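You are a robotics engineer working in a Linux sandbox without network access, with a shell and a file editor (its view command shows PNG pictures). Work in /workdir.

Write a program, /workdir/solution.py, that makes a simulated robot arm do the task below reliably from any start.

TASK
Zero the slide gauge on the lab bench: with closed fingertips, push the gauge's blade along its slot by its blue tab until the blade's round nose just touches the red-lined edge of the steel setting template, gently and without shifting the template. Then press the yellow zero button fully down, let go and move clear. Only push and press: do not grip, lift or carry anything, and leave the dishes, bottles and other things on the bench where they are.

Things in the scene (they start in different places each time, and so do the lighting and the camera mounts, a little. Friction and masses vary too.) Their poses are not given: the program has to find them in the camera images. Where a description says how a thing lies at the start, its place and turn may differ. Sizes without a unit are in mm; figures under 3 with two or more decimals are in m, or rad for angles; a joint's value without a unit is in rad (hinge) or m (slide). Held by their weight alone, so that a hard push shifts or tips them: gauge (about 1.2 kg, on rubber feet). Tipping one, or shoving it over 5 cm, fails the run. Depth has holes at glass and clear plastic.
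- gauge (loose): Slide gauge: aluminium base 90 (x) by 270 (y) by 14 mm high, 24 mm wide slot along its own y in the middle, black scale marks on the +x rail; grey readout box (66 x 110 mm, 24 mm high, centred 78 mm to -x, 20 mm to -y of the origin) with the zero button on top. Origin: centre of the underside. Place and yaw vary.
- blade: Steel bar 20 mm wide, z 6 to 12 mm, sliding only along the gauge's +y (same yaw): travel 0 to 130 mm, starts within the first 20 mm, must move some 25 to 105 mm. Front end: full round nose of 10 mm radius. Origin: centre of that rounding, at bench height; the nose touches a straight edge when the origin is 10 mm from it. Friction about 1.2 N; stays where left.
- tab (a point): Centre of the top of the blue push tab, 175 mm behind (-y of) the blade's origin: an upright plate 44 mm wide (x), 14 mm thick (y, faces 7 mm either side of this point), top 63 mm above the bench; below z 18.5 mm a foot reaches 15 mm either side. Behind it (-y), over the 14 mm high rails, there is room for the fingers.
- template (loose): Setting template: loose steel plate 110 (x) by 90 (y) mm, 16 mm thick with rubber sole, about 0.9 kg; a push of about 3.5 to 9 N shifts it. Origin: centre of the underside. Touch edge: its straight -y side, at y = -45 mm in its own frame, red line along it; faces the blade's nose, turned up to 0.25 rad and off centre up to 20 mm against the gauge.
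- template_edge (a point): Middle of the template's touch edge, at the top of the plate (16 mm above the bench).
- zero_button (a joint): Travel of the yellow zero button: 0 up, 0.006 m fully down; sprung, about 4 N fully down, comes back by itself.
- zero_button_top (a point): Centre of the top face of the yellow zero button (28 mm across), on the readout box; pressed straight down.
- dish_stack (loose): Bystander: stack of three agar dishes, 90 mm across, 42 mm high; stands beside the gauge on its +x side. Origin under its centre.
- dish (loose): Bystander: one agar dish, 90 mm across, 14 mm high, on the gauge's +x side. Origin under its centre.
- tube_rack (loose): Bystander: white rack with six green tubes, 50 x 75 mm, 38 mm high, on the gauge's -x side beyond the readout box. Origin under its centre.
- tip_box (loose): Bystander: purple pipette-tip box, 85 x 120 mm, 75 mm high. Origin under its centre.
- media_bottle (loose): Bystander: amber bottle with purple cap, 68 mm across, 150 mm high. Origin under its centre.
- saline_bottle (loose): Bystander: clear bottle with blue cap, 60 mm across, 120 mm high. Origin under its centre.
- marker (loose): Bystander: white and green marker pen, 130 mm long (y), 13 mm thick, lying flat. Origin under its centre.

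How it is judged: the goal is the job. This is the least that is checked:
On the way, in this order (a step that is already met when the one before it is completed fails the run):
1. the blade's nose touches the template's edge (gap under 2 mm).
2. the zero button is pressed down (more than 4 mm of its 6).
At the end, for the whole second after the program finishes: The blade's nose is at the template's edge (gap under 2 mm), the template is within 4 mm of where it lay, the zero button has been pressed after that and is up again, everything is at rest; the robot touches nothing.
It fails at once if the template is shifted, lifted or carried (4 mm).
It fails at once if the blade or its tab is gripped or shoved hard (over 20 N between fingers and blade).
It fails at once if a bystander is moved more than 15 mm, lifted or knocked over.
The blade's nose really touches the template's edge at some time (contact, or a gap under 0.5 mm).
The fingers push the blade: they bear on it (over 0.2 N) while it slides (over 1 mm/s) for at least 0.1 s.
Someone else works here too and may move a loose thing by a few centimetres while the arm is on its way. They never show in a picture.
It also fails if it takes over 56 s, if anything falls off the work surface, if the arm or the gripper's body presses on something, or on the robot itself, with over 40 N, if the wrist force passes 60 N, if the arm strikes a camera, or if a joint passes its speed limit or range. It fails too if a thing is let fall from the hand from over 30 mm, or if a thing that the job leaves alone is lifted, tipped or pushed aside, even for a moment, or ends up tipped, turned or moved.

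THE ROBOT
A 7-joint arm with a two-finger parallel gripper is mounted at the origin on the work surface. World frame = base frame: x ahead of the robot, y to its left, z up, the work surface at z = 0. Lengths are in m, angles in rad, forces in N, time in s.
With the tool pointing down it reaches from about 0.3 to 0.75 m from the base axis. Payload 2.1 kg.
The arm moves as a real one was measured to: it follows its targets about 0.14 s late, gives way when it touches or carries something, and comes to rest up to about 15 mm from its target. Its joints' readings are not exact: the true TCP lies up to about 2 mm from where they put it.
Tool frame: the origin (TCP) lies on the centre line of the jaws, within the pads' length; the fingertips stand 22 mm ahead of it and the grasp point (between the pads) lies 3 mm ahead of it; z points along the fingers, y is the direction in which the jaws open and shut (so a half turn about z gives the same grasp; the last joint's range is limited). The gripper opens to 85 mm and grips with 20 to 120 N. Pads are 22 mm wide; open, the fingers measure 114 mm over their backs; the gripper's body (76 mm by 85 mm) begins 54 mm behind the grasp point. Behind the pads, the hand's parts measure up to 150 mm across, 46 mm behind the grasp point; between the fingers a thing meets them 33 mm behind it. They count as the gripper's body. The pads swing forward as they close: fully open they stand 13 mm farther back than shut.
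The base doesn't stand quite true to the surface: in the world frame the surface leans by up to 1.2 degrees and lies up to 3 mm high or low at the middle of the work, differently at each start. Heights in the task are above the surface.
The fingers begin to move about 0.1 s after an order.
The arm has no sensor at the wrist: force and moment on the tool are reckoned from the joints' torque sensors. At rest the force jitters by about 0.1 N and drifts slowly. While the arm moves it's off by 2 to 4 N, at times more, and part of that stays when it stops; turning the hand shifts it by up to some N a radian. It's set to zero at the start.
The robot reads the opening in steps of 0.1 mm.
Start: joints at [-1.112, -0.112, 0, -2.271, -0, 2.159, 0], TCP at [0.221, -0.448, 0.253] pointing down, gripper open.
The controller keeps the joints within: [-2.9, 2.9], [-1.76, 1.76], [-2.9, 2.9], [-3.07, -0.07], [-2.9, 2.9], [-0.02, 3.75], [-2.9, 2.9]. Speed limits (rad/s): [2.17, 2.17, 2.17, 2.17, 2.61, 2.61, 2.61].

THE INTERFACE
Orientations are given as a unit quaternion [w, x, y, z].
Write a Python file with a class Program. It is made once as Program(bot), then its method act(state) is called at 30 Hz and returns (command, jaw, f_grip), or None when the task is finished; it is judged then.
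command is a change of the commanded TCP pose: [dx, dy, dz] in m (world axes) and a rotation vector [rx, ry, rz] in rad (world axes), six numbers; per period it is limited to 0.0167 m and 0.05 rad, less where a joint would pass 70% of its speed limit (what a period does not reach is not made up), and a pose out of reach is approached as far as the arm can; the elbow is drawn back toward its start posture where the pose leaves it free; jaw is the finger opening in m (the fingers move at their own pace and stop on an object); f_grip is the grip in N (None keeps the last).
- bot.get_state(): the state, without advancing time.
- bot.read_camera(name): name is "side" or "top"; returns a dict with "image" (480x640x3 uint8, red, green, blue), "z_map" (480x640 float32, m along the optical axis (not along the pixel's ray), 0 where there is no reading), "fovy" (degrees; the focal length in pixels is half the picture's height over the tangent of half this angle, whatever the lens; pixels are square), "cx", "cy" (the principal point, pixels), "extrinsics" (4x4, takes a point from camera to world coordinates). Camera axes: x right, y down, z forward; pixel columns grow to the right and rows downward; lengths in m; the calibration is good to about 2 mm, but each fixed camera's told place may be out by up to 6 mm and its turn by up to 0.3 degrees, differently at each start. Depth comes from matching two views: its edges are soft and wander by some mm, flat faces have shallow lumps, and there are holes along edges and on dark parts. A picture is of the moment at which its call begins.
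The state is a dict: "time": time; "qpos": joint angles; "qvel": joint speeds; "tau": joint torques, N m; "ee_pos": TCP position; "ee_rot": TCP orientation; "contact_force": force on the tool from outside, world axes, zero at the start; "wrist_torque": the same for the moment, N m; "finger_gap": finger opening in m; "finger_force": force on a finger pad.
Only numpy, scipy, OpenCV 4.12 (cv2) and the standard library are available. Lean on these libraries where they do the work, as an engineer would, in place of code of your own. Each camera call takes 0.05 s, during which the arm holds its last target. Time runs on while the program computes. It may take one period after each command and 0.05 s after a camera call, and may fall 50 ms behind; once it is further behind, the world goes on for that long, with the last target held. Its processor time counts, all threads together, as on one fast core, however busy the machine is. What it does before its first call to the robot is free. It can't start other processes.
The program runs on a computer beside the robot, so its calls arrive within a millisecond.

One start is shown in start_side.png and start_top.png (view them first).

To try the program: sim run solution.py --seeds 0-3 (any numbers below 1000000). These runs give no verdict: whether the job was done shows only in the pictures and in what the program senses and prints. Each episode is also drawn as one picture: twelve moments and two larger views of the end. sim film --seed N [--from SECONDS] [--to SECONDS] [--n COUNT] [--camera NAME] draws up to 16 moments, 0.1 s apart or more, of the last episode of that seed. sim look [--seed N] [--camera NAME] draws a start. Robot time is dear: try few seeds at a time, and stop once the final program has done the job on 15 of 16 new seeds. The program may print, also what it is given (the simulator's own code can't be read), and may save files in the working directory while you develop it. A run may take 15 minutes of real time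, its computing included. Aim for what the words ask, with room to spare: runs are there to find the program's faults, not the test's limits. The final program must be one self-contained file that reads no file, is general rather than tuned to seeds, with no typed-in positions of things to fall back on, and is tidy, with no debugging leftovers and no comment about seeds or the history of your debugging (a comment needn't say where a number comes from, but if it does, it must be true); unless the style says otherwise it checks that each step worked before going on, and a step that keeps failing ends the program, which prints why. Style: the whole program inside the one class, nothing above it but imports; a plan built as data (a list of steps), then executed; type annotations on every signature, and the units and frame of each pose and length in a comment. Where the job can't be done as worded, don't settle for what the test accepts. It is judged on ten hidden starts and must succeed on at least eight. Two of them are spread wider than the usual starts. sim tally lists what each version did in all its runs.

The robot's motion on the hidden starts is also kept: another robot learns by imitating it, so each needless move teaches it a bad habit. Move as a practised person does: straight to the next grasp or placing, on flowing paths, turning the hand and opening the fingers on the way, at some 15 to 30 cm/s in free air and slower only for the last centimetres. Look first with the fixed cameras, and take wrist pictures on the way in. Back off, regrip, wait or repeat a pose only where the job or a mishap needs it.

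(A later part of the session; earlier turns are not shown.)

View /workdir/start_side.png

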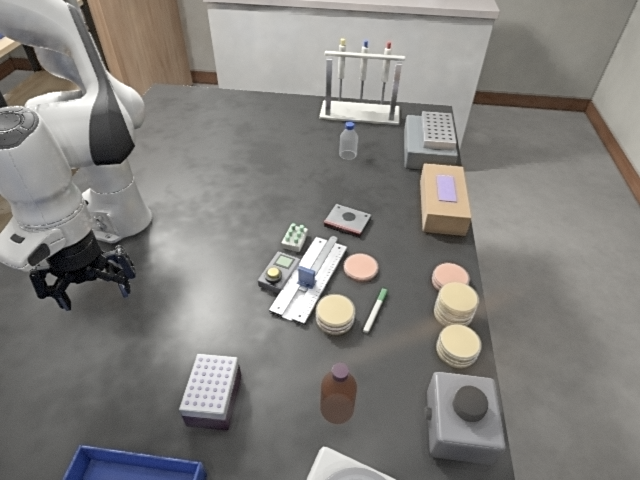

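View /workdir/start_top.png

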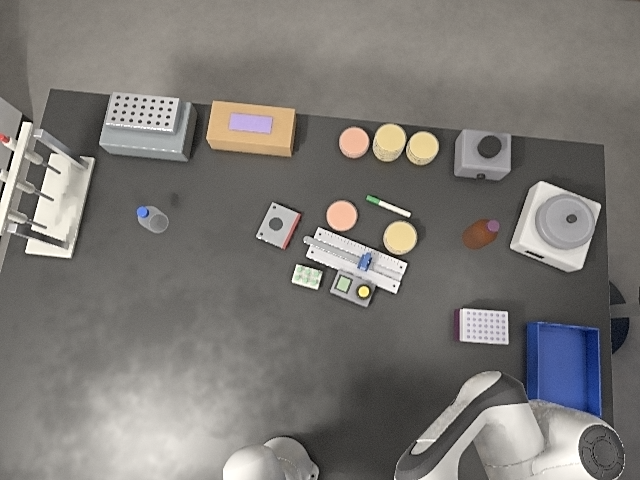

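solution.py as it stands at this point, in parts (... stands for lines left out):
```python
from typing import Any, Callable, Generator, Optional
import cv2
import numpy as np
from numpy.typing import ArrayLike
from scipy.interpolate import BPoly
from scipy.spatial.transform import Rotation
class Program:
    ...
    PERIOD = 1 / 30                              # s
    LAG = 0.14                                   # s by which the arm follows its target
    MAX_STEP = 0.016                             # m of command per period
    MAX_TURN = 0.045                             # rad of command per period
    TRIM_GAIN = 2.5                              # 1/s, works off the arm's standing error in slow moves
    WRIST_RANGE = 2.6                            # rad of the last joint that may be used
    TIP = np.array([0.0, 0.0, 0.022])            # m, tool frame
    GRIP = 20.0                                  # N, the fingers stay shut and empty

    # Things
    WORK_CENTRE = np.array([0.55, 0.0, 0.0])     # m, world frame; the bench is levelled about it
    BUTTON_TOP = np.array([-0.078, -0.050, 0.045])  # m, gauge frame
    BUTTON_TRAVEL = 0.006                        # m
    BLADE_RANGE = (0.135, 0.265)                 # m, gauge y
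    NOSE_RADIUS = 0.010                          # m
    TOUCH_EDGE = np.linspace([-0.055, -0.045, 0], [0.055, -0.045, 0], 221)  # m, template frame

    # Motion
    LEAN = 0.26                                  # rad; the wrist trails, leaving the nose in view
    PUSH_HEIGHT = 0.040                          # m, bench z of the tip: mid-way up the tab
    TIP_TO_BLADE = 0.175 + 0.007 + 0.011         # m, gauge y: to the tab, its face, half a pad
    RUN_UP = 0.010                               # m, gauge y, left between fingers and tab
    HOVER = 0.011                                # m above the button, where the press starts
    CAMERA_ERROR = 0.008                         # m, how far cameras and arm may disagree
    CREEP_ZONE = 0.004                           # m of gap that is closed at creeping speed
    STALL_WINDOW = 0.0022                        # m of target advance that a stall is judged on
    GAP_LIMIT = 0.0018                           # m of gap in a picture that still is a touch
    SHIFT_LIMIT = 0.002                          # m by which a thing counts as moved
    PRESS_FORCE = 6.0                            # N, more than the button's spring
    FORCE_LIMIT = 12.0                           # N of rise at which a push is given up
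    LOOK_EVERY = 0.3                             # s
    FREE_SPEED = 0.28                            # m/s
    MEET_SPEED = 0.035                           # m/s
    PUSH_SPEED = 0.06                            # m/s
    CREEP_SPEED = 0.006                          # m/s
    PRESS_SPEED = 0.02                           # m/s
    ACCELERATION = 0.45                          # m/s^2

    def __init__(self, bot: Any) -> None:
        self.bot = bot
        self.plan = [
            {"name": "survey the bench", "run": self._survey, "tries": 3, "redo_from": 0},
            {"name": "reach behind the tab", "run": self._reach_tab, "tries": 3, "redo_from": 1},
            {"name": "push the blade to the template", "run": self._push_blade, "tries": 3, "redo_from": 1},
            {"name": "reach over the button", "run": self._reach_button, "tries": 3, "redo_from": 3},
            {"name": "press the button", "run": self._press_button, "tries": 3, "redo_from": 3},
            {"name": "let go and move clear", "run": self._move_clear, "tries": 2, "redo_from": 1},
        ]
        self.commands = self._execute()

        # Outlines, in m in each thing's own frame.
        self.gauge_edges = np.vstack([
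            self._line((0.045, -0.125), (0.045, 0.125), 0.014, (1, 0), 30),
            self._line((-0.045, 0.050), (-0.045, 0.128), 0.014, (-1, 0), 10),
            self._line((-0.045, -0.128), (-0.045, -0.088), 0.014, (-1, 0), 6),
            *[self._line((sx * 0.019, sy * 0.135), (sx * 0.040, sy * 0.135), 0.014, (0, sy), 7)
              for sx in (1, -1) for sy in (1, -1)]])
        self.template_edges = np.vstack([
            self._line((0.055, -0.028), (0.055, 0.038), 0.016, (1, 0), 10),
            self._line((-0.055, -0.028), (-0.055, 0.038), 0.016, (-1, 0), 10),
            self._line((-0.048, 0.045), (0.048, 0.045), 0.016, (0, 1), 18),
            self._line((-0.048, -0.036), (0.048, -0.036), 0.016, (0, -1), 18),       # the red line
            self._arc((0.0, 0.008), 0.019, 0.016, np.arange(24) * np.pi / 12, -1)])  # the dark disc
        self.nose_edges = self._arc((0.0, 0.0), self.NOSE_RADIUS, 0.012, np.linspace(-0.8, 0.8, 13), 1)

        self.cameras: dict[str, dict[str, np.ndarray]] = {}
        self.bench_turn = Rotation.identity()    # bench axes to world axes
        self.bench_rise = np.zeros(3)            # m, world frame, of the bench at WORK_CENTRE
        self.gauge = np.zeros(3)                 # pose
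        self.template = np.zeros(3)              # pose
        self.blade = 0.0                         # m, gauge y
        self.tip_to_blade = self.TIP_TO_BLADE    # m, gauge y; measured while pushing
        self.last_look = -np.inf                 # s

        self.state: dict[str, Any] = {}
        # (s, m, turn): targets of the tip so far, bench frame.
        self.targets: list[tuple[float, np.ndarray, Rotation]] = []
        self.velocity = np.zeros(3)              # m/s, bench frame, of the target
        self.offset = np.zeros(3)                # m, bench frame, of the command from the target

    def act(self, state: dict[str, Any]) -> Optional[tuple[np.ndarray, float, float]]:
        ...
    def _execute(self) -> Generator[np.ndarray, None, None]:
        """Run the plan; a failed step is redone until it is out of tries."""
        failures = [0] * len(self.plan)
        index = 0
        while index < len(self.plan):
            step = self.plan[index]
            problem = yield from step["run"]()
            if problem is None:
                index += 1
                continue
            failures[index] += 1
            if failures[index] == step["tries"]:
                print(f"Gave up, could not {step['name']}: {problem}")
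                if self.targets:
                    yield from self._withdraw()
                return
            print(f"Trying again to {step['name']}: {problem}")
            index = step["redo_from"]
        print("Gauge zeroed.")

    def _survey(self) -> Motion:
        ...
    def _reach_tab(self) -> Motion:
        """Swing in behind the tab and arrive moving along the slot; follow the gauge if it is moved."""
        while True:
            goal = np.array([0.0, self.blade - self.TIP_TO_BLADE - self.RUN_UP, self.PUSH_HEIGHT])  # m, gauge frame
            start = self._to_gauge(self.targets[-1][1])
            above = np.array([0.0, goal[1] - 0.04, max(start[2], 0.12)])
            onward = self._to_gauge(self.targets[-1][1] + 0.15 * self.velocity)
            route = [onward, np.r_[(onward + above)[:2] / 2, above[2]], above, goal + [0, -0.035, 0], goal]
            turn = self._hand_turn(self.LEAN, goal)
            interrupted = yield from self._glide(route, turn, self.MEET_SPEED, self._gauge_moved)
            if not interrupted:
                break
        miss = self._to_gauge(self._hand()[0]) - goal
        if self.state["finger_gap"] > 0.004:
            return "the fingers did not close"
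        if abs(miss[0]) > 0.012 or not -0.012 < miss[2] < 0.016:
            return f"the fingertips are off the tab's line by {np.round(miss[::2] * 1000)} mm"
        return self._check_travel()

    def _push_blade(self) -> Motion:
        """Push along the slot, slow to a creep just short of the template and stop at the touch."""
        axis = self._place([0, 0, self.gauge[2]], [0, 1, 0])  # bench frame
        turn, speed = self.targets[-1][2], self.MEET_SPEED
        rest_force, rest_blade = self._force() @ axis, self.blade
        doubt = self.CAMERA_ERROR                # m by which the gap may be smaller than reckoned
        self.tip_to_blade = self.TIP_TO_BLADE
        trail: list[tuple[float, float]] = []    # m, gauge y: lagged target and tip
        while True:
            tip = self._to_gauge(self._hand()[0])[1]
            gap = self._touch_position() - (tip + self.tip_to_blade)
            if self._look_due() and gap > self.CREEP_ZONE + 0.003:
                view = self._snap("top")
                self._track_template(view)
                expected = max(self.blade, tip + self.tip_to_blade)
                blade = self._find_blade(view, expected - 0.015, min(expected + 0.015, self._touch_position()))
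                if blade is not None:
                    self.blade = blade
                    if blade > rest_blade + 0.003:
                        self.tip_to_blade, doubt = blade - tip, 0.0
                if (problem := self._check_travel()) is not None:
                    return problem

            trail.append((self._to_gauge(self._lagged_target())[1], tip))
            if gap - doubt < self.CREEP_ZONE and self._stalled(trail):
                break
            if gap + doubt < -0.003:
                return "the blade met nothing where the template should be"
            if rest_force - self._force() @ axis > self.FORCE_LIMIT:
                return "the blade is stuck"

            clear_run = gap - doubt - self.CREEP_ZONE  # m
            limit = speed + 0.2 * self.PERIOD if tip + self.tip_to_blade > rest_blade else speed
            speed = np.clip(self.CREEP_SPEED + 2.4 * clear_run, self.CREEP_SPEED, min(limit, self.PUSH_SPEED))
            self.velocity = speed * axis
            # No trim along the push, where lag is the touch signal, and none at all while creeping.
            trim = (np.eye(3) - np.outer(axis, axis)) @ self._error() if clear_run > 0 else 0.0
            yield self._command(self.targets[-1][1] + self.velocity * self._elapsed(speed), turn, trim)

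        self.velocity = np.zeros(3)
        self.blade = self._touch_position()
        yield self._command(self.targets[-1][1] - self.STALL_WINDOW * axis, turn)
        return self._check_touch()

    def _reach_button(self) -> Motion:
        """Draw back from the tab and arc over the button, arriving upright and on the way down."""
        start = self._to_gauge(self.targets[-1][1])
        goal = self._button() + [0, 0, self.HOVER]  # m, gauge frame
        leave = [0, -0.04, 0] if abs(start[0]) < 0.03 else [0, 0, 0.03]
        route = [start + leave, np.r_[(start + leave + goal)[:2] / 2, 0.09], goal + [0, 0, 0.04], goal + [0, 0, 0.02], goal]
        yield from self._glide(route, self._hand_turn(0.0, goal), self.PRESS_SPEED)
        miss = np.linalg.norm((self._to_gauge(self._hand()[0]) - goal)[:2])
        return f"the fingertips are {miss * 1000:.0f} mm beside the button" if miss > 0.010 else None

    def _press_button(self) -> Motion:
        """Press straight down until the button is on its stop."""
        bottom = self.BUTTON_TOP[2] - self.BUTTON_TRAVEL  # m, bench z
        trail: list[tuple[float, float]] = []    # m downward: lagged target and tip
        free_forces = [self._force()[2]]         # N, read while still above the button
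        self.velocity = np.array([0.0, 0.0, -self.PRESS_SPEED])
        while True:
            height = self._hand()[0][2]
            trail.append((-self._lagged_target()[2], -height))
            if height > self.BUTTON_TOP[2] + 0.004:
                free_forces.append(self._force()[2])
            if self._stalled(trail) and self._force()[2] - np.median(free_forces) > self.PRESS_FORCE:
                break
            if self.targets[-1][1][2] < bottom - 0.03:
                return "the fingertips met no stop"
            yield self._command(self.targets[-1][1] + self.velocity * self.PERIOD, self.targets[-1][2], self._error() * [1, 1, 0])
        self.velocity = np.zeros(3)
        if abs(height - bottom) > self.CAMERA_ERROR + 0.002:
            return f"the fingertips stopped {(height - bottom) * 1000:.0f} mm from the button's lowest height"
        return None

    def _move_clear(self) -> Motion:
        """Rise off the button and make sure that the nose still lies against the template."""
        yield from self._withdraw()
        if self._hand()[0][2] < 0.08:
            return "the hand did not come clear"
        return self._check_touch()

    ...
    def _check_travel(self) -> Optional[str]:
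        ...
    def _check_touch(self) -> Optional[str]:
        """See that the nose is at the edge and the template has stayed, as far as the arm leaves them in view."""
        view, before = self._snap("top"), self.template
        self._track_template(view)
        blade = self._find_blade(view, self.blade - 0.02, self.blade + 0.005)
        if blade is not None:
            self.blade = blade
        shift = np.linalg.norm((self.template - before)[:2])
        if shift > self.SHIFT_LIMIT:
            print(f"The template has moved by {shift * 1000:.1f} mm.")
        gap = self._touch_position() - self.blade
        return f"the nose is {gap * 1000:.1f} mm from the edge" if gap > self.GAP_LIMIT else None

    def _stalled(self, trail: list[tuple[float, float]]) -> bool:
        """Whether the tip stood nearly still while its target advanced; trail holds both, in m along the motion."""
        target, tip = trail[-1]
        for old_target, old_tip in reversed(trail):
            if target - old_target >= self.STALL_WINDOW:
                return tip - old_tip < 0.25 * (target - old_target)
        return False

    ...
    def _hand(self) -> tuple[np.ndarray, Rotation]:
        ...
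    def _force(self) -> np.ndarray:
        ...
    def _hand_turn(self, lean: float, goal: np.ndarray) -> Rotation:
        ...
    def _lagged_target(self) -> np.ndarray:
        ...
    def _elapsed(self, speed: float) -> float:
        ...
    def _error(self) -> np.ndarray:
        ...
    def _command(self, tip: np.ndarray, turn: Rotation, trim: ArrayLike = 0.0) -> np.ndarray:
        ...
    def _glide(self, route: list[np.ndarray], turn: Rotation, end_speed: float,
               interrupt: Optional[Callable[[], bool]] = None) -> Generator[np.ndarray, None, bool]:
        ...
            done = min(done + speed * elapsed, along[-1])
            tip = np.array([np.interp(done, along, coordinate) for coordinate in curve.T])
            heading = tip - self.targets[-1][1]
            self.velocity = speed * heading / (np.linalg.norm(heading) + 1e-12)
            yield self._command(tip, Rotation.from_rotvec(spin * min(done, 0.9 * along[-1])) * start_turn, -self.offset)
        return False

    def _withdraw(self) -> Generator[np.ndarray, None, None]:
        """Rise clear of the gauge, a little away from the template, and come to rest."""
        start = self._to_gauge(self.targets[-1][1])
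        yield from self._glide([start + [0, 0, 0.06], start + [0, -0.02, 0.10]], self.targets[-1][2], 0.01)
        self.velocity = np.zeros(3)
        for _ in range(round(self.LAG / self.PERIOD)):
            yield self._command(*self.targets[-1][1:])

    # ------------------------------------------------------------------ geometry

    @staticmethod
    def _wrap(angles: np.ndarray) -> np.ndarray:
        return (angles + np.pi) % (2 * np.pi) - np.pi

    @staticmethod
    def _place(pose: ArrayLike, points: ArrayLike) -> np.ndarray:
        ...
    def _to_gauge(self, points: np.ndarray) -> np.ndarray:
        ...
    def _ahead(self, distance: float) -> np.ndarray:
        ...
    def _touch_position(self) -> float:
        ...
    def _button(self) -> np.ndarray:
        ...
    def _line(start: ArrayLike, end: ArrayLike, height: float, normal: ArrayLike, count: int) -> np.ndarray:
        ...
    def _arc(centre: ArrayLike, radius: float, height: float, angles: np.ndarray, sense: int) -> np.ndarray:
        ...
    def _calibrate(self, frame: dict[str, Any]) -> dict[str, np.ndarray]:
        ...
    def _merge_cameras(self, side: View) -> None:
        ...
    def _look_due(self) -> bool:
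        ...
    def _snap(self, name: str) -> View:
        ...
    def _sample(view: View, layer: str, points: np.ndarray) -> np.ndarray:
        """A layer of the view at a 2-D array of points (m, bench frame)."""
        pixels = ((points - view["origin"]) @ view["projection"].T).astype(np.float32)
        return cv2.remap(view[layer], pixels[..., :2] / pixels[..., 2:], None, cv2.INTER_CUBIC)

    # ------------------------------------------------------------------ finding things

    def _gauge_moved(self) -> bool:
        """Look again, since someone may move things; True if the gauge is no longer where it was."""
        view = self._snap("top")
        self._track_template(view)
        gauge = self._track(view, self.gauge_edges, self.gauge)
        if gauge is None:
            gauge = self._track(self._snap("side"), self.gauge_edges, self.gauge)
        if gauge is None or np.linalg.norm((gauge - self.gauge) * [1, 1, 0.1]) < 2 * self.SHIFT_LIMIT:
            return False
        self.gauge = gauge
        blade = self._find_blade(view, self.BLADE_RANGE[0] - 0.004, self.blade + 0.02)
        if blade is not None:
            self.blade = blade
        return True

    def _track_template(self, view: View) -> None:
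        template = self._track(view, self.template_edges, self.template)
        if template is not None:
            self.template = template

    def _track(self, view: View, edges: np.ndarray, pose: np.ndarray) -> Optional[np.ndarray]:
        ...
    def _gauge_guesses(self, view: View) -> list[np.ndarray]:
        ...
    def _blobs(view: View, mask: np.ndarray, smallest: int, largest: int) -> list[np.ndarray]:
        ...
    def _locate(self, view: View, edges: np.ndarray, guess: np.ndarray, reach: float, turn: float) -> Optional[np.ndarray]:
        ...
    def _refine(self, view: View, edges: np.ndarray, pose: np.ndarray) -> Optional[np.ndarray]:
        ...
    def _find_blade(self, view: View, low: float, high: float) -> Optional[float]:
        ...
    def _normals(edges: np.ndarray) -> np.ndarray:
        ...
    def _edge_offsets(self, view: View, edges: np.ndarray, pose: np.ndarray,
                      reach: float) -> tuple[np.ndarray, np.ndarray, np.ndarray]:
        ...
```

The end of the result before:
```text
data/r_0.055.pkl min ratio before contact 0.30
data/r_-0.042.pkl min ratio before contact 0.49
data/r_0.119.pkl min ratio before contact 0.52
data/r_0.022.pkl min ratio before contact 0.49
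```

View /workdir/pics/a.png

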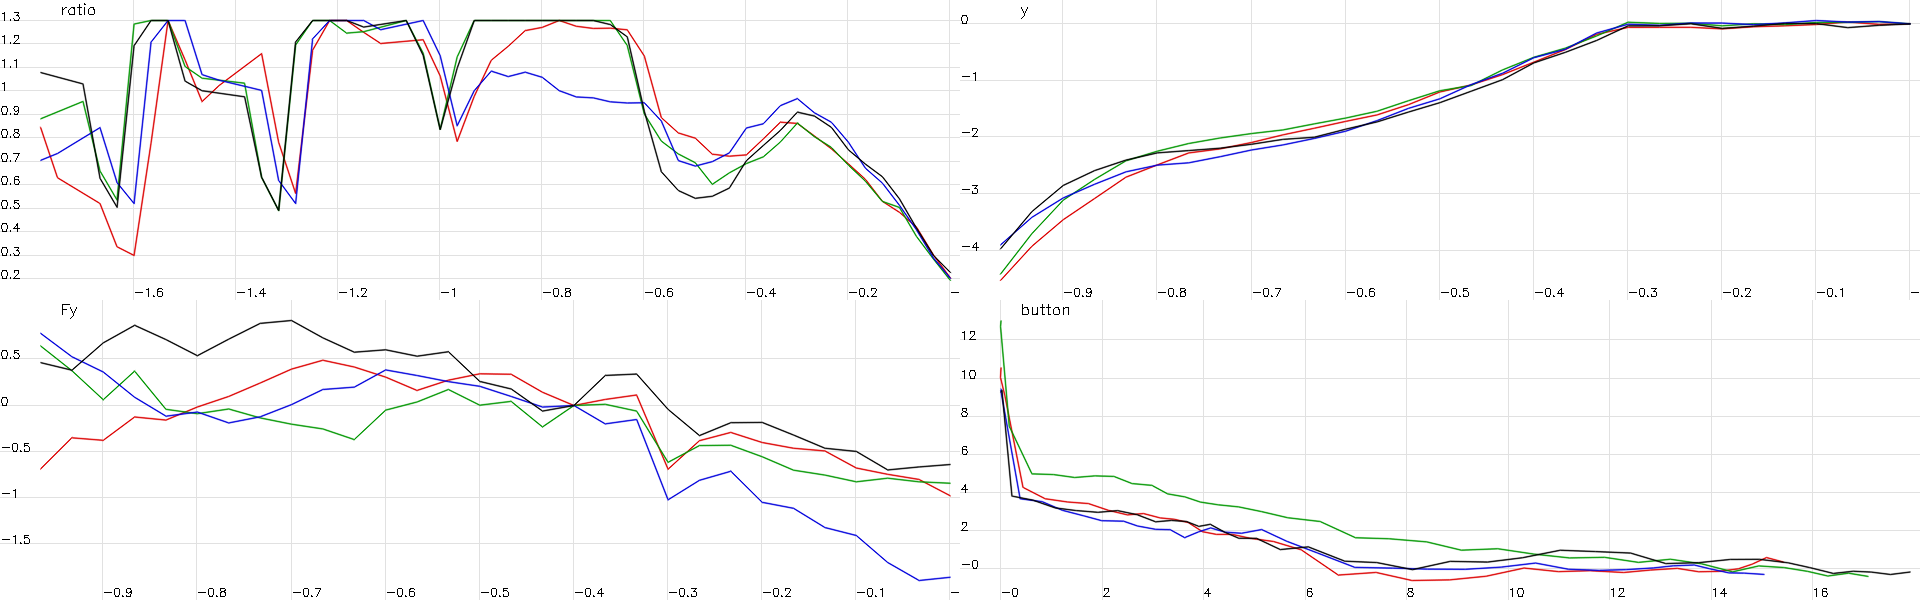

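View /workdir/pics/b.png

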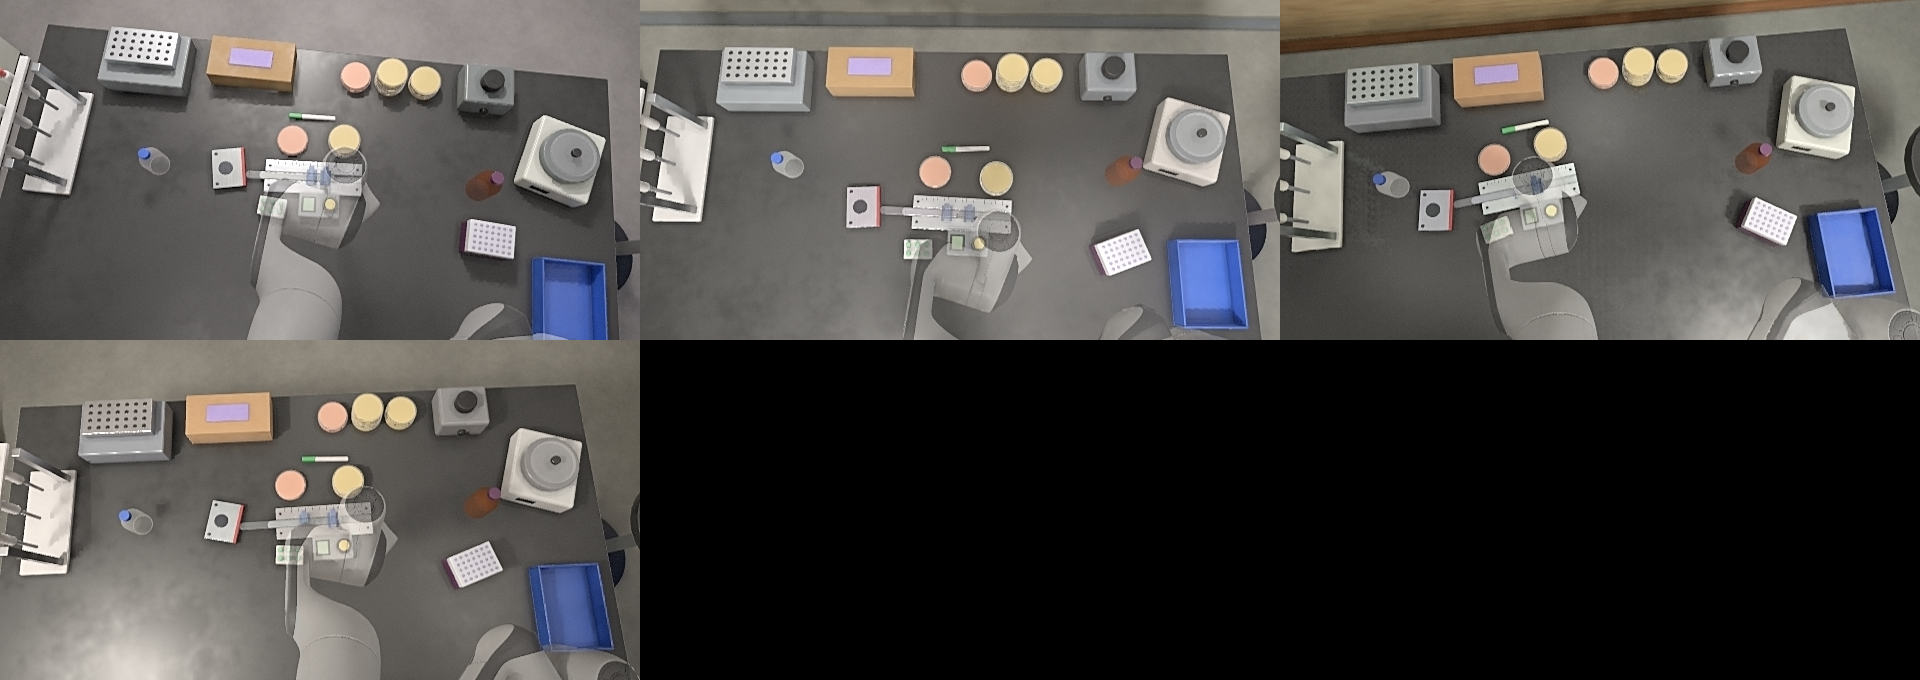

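```bash
cd /workdir; python3 - <<'E'
s=open('solution.py').read()
def rep(a,b,n=1):
    global s
    assert s.count(a)==n,a
    s=s.replace(a,b)
def between(a,b,new):
    global s
    i=s.index(a);j=s.index(b);s=s[:i]+new+s[j:]
rep("-0.050, 0.045])","-0.050, 0.046])")
rep("GAP_LIMIT = 0.0018                           # m of gap in a picture that still is a touch","GAP_LIMIT = 0.002                            # m of gap in a picture that still is a touch")
rep("0.25 * (target - old_target)","0.15 * (target - old_target)")
between("            failures[index] += 1","        print(\"Gauge zeroed","""            failures[index] += 1
            out_of_tries = failures[index] == step["tries"]
            print(f"Could not {step['name']}: {problem}.", "Giving up." if out_of_tries else "Trying again.")
            if self.targets:
                yield from self._withdraw()
            if out_of_tries:
                return
            index = step["redo_from"]
""")
rep('''            route = [onward, np.r_[(onward + above)[:2] / 2, above[2]], above, goal + [0, -0.035, 0], goal]
''','''            halfway = np.r_[(onward + above)[:2] / 2, above[2]]
            route = [onward, halfway, above, above, goal + [0, -0.04, 0], goal]  # stays high until over the gauge
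''')
rep("self._gauge_moved)","self._look_again)")
rep('''    def _gauge_moved(self) -> bool:
        """Look again, since someone may move things; True if the gauge is no longer where it was."""''','''    def _look_again(self) -> bool:
        """Update the poses, since someone may move things; True if the gauge is no longer where it was."""''')
between("    def _push_blade(","    def _press_button(",'''    def _push_blade(self) -> Motion:
        """Push along the slot, slow to a creep just short of the template and stop at the touch."""
        axis = self._place([0, 0, self.gauge[2]], [0, 1, 0])  # bench frame
        turn, speed = self.targets[-1][2], self.MEET_SPEED
        rest_force = self._force() @ axis        # N
        rest_blade = self.blade                  # m, gauge y
        doubt = self.CAMERA_ERROR                # m the gap may be off, until the blade is seen moving
        last_stall = -np.inf                     # m, gauge y of the tip
        trail: list[tuple[float, float]] = []    # m, gauge y: lagged target and tip
        self.tip_to_blade = self.TIP_TO_BLADE
        while True:
            tip = self._to_gauge(self._hand()[0])[1]  # m, gauge y
            if self._look_due() and tip + self.tip_to_blade < self._touch_position() - 2 * self.CREEP_ZONE:
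                if self._sight_blade(max(self.blade, tip + self.tip_to_blade)) and self.blade > rest_blade + 0.003:
                    self.tip_to_blade, doubt = self.blade - tip, 0.0
                if (problem := self._check_travel()) is not None:
                    return problem
            gap = self._touch_position() - (tip + self.tip_to_blade)  # m
            clear_run = gap - doubt - self.CREEP_ZONE                 # m before the creep begins

            trail.append((self._to_gauge(self._lagged_target())[1], tip))
            if (doubt == 0 or clear_run < 0) and self._stalled(trail):
                self.blade = self._touch_position() - max(clear_run, 0.0)
                problem = self._check_touch()
                if problem is None or tip - last_stall < 0.001:
                    break
                trail, last_stall = [], tip
            if gap + doubt < -0.003:
                return "the blade met nothing where the template should be"
            if rest_force - self._force() @ axis > self.FORCE_LIMIT:
                return "the blade is stuck"

            if tip + self.tip_to_blade > rest_blade:
                speed += 0.4 * self.ACCELERATION * self.PERIOD
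            speed = min(speed, self.PUSH_SPEED, self.CREEP_SPEED + self.SLOWING * max(clear_run, 0.0))
            # No trim along the push, where lag is the touch signal, and none at all while creeping.
            trim = (np.eye(3) - np.outer(axis, axis)) @ self._error() if clear_run > 0 else 0.0
            yield self._command(self.targets[-1][1] + speed * self._elapsed(speed) * axis, turn, trim)

        self.velocity = np.zeros(3)
        yield self._command(self.targets[-1][1] - self.STALL_WINDOW * axis, turn)
        return problem

    def _reach_button(self) -> Motion:
        """Draw back from the tab and arc over the button, arriving upright and on the way down."""
        if self.targets[-1][1][2] > self.CLEAR_HEIGHT - 0.01:  # only so after a failed try
            self._look_again()
        goal, way_out = self._button() + [0, 0, self.HOVER], self._way_out()  # m, gauge frame
        route = [way_out, np.r_[(way_out + goal)[:2] / 2, 0.09], goal + [0, 0, 0.04], goal + [0, 0, 0.02], goal]
        yield from self._glide(route, self._hand_turn(0.0, goal), self.PRESS_SPEED)
        miss = np.linalg.norm((self._to_gauge(self._hand()[0]) - goal)[:2])  # m
        return f"the fingertips are {miss * 1000:.0f} mm beside the button" if miss > 0.012 else None

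''')
rep("        self.velocity = np.array([0.0, 0.0, -self.PRESS_SPEED])\n","")
rep('''            yield self._command(self.targets[-1][1] + self.velocity * self.PERIOD, self.targets[-1][2], self._error() * [1, 1, 0])
        self.velocity = np.zeros(3)
''','''            _, tip, turn = self.targets[-1]
            yield self._command(tip - [0, 0, self.PRESS_SPEED * self.PERIOD], turn, self._error() * [1, 1, 0])
''')
between("        view, before = self._snap","        shift = np",'''        before = self.template
        self._sight_blade(self.blade - 0.008)
''')
rep('''    def _track_template(''','''    def _sight_blade(self, expected: float) -> bool:
        """Update the template, and the blade if its nose is in view near expected (m, gauge y); True if it is."""
        view = self._snap("top")
        self._track_template(view)
        blade = self._find_blade(view, expected - 0.016, min(expected + 0.016, self._touch_position()))
        if blade is not None:
            self.blade = blade
        return blade is not None

    def _track_template(''')
between("    def _withdraw(","    # ------------------------------------------------------------------ geometry",'''    def _way_out(self) -> np.ndarray:
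        """The point (m, gauge frame) to head for first: straight back when at the tab, or else straight up."""
        start = self._to_gauge(self.targets[-1][1])
        at_tab = abs(start[0]) < 0.03 and start[2] < 0.07
        return start + [0, -0.04, 0] if at_tab else np.r_[start[:2], max(start[2], 0.09)]

    def _withdraw(self) -> Generator[np.ndarray, None, None]:
        """Rise clear of the gauge and come to rest."""
        self.velocity = np.zeros(3)
        if self.targets[-1][1][2] < self.CLEAR_HEIGHT - 0.01:
            way_out = self._way_out()
            yield from self._glide([way_out, np.r_[way_out[:2], self.CLEAR_HEIGHT]], self.targets[-1][2], 0.02)
            self.velocity = np.zeros(3)
        for _ in range(round(self.LAG / self.PERIOD) + 1):
            yield self._command(*self.targets[-1][1:])

''')
rep("    CAMERA_ERROR =","    CLEAR_HEIGHT = 0.13                          # m, bench z of the tip when clear of the gauge\n    CAMERA_ERROR =")
rep("    PRESS_SPEED =","    SLOWING = 2.0                                # m/s of push speed per m left before the creep\n    PRESS_SPEED =")
rep("if self._hand()[0][2] < 0.08:","if self._hand()[0][2] < self.CLEAR_HEIGHT - 0.04:")
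rep("m/s, bench frame, of the target","m/s, bench frame, of the target in a free move")
open('solution.py','w').write(s)
E
cat > dist_tail.py <<'E'

Dev=Program
class Program(Dev):
    """emulates a mover: wrong belief, and no pictures, until the tip is within a trigger distance of the tab"""
    def _survey(s):
        r=yield from super()._survey()
        rng=np.random.default_rng(int(abs(s.gauge[2])*20));a=rng.uniform(0,6.28);d=np.array([.035*np.cos(a),.035*np.sin(a),rng.uniform(-.15,.15)])
        s.true=s.gauge.copy();s.trig=rng.uniform(.09,.2);s.blind=True
        s.gauge=s.gauge+d;s.template=s.template-d[[1,0,2]];print('fake',d,s.trig);return r
    def _look_due(s):
        if s.blind and np.linalg.norm(s._to_gauge(s._hand()[0])-[0,s.blade-.175,.063])<s.trig: s.blind=False
        return not s.blind and super()._look_due()
    def _look_again(s):
        r=super()._look_again();print('look',round(s.state['time'],2),r,((s.gauge-s.true)*1e3).round(1),(s._to_gauge(s._hand()[0])*1e3).round());return r
E
rm data/r_*; cat solution.py dev_tail.py dist_tail.py > dist.py; sim run dist.py --seeds 10-12; python3 a3.py
```

View /workdir/pics/a.png

```text
seed 10: ran (11.56 s, 0.07 s of it while the program computed)
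  peaks (forces smoothed over 0.04 s; joint_speed as a share of its limit): {'wrist_N': 10.13, 'joint_speed': 0.33}
  printed:
    fake [ 0.01177195 -0.0329609   0.09238224] 0.14668581171463563
    look 1.81 True [-0.3 -1.   4.1] [  -7. -142.  172.]
    look 2.12 False [-0.3 -1.   4.1] [  12. -107.  113.]
    look 2.44 False [-0.3 -1.   4.1] [  0. -86.  67.]
    look 2.76 False [-0.3 -1.   4.1] [ -1. -68.  39.]
    Gauge zeroed.
    key -0.194
seed 11: ran (11.22 s, 0.08 s of it while the program computed)
  peaks (forces smoothed over 0.04 s; joint_speed as a share of its limit): {'wrist_N': 12.87, 'joint_speed': 0.31}
  printed:
    fake [-0.00252229  0.034909   -0.06045266] 0.17956483146537083
    look 1.72 True [-0.  -1.   3.6] [ -47. -110.  198.]
    look 2.03 False [-0.  -1.   3.6] [-17. -86. 149.]
    look 2.35 False [-0.  -1.   3.6] [ -8. -97.  84.]
    look 2.67 False [-0.  -1.   3.6] [ -4. -78.  44.]
    Gauge zeroed.
    key -0.177
seed 12: ran (11.28 s, 0.18 s of it while the program computed)
  peaks (forces smoothed over 0.04 s; joint_speed as a share of its limit): {'wrist_N': 13.47, 'joint_speed': 0.32}
  printed:
    fake [ 0.0327466  -0.01235557  0.00339827] 0.19738680762784747
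    look 1.68 True [0.2 0.2 5.2] [ -12. -157.  203.]
    look 2.0 False [0.2 0.2 5.2] [  10. -107.  159.]
    look 2.32 False [0.2 0.2 5.2] [ -1. -93.  97.]
    look 2.63 False [0.2 0.2 5.2] [ -2. -78.  49.]
    Gauge zeroed.
    key -0.203
seed 10 drawn, picture: /workdir/pics/film_21_10.png
seed 11 drawn, picture: /workdir/pics/film_21_11.png
seed 12 drawn, picture: /workdir/pics/film_21_12.png
3 run
-0.203 T9.8 push 3.0 predgap -0.6 t2b 0.3 dF 1.4 gaps [28.1, 11.2, None, None] miss 2 tplshift 0.01 moved q 35 g 35 lane [-1. 40.] btn [-0.5  0.   2.2] spring 2.9 q7 1.52
-0.194 T10.2 push 3.0 predgap -1.2 t2b -1.3 dF 0.6 gaps [40.1, 21.3, 0.1, 0.0] miss 0 tplshift 0.05 moved q 35 g 34 lane [-1. 38.] btn [ 0.3 -0.  -5.1] spring 4.6 q7 1.45
-0.177 T9.9 push 2.8 predgap -1.0 t2b -4.1 dF 1.5 gaps [34.9, 18.7, -0.9, -0.1] miss 0 tplshift 0.14 moved q 35 g 36 lane [-1. 39.] btn [-0.6  0.1 -3.7] spring 3.0 q7 1.34
```

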